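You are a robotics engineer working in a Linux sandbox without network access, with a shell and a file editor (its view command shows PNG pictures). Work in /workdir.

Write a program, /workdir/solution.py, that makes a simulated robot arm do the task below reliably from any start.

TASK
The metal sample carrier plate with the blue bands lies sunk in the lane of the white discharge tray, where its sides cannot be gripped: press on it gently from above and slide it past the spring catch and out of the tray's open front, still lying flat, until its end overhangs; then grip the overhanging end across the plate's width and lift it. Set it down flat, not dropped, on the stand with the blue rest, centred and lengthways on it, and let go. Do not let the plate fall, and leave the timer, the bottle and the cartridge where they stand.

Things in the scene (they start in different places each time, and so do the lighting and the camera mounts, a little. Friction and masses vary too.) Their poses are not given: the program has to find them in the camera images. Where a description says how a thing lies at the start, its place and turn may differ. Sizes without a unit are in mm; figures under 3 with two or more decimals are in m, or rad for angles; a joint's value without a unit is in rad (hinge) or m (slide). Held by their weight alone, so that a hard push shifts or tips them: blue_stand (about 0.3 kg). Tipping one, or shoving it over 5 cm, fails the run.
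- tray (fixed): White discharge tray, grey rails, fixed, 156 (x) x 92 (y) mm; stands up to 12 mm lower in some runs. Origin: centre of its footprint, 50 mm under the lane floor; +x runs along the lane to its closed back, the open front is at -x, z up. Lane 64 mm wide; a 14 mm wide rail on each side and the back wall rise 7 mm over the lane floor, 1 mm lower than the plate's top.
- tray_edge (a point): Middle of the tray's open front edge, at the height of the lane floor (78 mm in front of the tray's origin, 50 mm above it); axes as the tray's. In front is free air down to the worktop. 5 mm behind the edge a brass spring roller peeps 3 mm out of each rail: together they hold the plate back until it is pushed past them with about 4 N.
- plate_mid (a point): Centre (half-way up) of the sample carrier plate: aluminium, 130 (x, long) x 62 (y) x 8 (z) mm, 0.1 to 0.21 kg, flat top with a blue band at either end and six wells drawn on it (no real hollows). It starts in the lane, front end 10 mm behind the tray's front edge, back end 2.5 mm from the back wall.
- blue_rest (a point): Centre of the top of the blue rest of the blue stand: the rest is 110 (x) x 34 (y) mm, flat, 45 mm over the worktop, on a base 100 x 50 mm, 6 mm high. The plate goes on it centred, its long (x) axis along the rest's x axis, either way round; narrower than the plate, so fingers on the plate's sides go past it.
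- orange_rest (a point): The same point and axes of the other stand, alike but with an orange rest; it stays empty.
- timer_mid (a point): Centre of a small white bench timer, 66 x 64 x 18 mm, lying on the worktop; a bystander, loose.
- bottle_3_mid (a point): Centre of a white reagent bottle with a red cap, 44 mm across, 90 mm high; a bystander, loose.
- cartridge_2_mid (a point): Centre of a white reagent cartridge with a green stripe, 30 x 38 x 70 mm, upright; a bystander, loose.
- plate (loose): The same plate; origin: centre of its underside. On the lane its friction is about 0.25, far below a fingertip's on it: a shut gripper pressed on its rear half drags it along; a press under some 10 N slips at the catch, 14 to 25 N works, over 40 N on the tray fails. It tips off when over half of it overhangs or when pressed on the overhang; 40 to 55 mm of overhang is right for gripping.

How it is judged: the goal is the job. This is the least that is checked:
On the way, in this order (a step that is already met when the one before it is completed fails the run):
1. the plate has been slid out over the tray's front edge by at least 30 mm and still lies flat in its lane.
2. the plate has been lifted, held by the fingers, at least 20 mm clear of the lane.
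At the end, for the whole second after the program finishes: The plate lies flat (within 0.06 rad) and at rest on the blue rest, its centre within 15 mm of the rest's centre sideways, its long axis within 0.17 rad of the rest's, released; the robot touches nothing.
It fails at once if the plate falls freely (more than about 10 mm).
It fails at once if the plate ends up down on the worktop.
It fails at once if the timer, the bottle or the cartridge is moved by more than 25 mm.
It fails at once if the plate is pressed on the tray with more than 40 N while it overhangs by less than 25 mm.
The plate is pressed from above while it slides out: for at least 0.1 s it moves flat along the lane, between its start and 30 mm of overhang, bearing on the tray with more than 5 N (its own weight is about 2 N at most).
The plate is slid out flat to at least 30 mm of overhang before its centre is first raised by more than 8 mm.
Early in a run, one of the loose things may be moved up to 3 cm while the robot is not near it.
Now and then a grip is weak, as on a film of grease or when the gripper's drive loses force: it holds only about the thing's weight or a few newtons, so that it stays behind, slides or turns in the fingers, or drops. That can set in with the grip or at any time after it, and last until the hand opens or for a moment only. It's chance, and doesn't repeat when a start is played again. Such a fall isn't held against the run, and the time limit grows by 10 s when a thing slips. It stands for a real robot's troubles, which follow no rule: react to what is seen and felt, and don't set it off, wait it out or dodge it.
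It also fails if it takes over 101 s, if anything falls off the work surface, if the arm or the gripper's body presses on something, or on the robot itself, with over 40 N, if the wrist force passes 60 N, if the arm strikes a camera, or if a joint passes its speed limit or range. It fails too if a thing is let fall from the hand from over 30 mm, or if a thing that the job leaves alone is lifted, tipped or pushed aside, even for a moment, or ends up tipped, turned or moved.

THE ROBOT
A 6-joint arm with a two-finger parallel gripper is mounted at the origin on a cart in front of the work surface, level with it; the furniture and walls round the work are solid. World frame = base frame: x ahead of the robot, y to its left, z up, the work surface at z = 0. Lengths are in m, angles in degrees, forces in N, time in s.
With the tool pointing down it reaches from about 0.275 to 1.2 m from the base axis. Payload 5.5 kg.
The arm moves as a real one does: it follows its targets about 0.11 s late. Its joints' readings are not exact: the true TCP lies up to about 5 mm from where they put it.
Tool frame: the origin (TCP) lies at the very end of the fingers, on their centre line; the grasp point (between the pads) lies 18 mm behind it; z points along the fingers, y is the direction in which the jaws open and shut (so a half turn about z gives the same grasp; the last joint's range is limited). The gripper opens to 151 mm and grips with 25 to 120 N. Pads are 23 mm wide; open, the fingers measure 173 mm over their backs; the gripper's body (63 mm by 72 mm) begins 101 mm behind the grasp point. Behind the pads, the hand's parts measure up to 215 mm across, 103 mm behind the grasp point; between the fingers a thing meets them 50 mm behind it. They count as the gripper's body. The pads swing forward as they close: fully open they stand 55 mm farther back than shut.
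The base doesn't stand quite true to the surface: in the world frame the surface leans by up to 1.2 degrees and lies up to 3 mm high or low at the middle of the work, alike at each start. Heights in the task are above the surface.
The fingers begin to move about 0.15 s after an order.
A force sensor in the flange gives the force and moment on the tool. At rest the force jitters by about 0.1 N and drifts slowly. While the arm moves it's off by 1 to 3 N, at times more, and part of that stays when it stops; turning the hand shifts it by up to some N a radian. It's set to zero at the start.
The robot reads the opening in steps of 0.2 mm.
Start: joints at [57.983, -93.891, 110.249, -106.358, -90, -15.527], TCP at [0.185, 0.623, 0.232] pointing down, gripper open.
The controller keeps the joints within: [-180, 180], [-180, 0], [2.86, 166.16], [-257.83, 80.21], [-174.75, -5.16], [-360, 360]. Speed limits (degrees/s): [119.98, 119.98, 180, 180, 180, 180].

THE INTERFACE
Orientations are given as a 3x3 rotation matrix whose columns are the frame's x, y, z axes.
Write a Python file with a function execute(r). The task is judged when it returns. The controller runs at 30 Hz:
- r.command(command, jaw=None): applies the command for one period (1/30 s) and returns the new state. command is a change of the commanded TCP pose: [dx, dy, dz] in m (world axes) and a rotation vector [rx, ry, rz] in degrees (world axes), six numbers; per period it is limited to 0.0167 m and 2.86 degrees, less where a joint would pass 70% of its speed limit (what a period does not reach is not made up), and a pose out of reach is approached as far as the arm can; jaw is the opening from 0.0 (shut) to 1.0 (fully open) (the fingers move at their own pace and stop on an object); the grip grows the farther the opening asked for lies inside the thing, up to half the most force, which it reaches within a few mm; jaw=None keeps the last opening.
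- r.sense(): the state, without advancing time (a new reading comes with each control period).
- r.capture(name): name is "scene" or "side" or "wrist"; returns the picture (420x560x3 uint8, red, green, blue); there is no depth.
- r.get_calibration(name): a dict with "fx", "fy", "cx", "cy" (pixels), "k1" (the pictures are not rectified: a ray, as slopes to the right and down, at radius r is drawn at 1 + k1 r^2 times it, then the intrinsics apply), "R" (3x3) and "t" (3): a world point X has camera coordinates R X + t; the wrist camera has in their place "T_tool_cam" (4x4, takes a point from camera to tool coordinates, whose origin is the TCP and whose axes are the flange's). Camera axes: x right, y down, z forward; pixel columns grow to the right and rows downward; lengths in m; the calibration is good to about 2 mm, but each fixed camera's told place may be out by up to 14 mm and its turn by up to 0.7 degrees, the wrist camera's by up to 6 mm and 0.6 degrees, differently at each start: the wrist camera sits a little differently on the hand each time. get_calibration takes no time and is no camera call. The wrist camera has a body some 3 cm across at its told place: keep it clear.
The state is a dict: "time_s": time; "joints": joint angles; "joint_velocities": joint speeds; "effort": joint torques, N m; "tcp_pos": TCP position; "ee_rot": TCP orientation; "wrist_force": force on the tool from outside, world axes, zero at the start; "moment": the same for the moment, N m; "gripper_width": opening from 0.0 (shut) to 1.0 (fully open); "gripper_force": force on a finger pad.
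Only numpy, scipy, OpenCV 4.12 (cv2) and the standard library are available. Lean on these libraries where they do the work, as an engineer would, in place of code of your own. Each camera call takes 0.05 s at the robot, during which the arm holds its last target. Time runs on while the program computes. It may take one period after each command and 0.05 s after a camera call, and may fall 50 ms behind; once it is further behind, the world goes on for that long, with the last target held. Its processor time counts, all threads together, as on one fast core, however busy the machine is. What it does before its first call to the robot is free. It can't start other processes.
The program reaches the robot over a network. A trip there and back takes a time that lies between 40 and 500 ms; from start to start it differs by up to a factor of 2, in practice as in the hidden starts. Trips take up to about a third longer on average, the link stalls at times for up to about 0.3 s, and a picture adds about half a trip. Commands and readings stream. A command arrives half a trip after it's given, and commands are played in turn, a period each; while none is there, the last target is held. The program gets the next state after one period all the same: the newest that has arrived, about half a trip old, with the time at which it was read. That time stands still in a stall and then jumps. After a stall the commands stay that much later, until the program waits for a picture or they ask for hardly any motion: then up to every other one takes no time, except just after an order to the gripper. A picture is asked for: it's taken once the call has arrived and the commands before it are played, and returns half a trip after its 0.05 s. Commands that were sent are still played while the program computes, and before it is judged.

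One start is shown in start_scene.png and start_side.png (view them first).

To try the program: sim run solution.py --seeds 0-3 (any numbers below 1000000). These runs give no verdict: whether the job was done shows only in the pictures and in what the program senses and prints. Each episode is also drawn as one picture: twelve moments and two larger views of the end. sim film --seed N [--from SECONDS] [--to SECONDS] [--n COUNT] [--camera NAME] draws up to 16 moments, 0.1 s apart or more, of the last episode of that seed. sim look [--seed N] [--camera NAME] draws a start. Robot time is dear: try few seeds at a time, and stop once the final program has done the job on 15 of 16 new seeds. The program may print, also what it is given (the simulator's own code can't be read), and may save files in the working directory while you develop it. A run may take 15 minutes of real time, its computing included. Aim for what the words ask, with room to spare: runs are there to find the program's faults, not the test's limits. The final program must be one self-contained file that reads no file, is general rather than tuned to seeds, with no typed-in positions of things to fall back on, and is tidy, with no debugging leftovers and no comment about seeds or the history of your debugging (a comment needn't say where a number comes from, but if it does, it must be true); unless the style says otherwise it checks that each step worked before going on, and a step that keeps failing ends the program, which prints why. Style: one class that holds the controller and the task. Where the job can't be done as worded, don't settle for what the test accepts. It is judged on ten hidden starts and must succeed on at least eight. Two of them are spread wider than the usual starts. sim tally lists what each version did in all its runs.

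View /workdir/start_scene.png

View /workdir/start_side.png

```bash
cd /workdir; ls -la; sim --help; sim run --help; sim look --help; sim film --help; nproc; python3 -V
```

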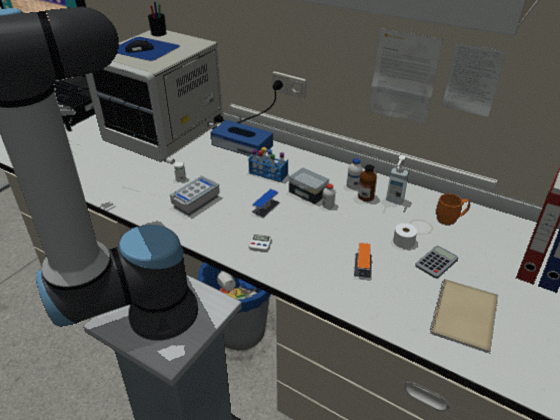

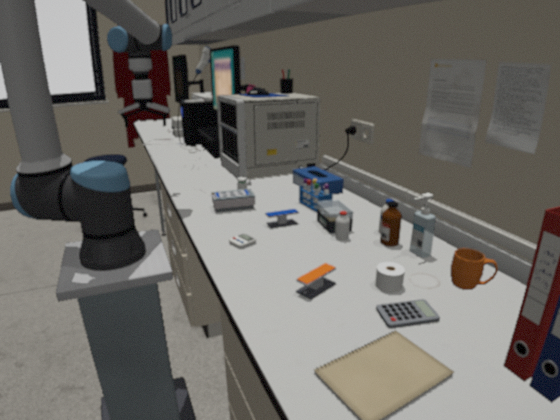

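```text
total 764
drwxr-xr-x  3 agent agent   4096 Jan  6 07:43 .
drwxr-xr-x 23 root  root    4096 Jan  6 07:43 ..
drwxr-xr-x  2 agent agent   4096 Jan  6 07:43 pics
-rw-r--r--  1 agent agent 400843 Jan  1  1970 start_scene.png
-rw-r--r--  1 agent agent 366910 Jan  1  1970 start_side.png
usage: sim [-h] {run,look,film,tally} ...

positional arguments:
  {run,look,film,tally}

options:
  -h, --help            show this help message and exit
usage: sim run [-h] [--seeds SEEDS] [--film] program

positional arguments:
  program

options:
  -h, --help     show this help message and exit
  --seeds SEEDS
  --film
usage: sim look [-h] [--seed SEED] [--camera CAMERA]

options:
  -h, --help       show this help message and exit
  --seed SEED
  --camera CAMERA
usage: sim film [-h] [--seed SEED] [--from START] [--to STOP] [--n N]
                [--camera CAMERA]

options:
  -h, --help       show this help message and exit
  --seed SEED
  --from START
  --to STOP
  --n N
  --camera CAMERA
4
Python 3.13.15
```

```bash
cd /workdir; for s in 0 1 2 3; do sim look --seed $s; done; sim look --seed 0 --camera wrist; ls pics
```

```text
picture: /workdir/pics/look_1.png
picture: /workdir/pics/look_2.png
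picture: /workdir/pics/look_3.png
picture: /workdir/pics/look_4.png
picture: /workdir/pics/look_5.png
look_1.png
look_2.png
look_3.png
look_4.png
look_5.png
```

View /workdir/pics/look_1.png

View /workdir/pics/look_2.png

View /workdir/pics/look_3.png

View /workdir/pics/look_5.png

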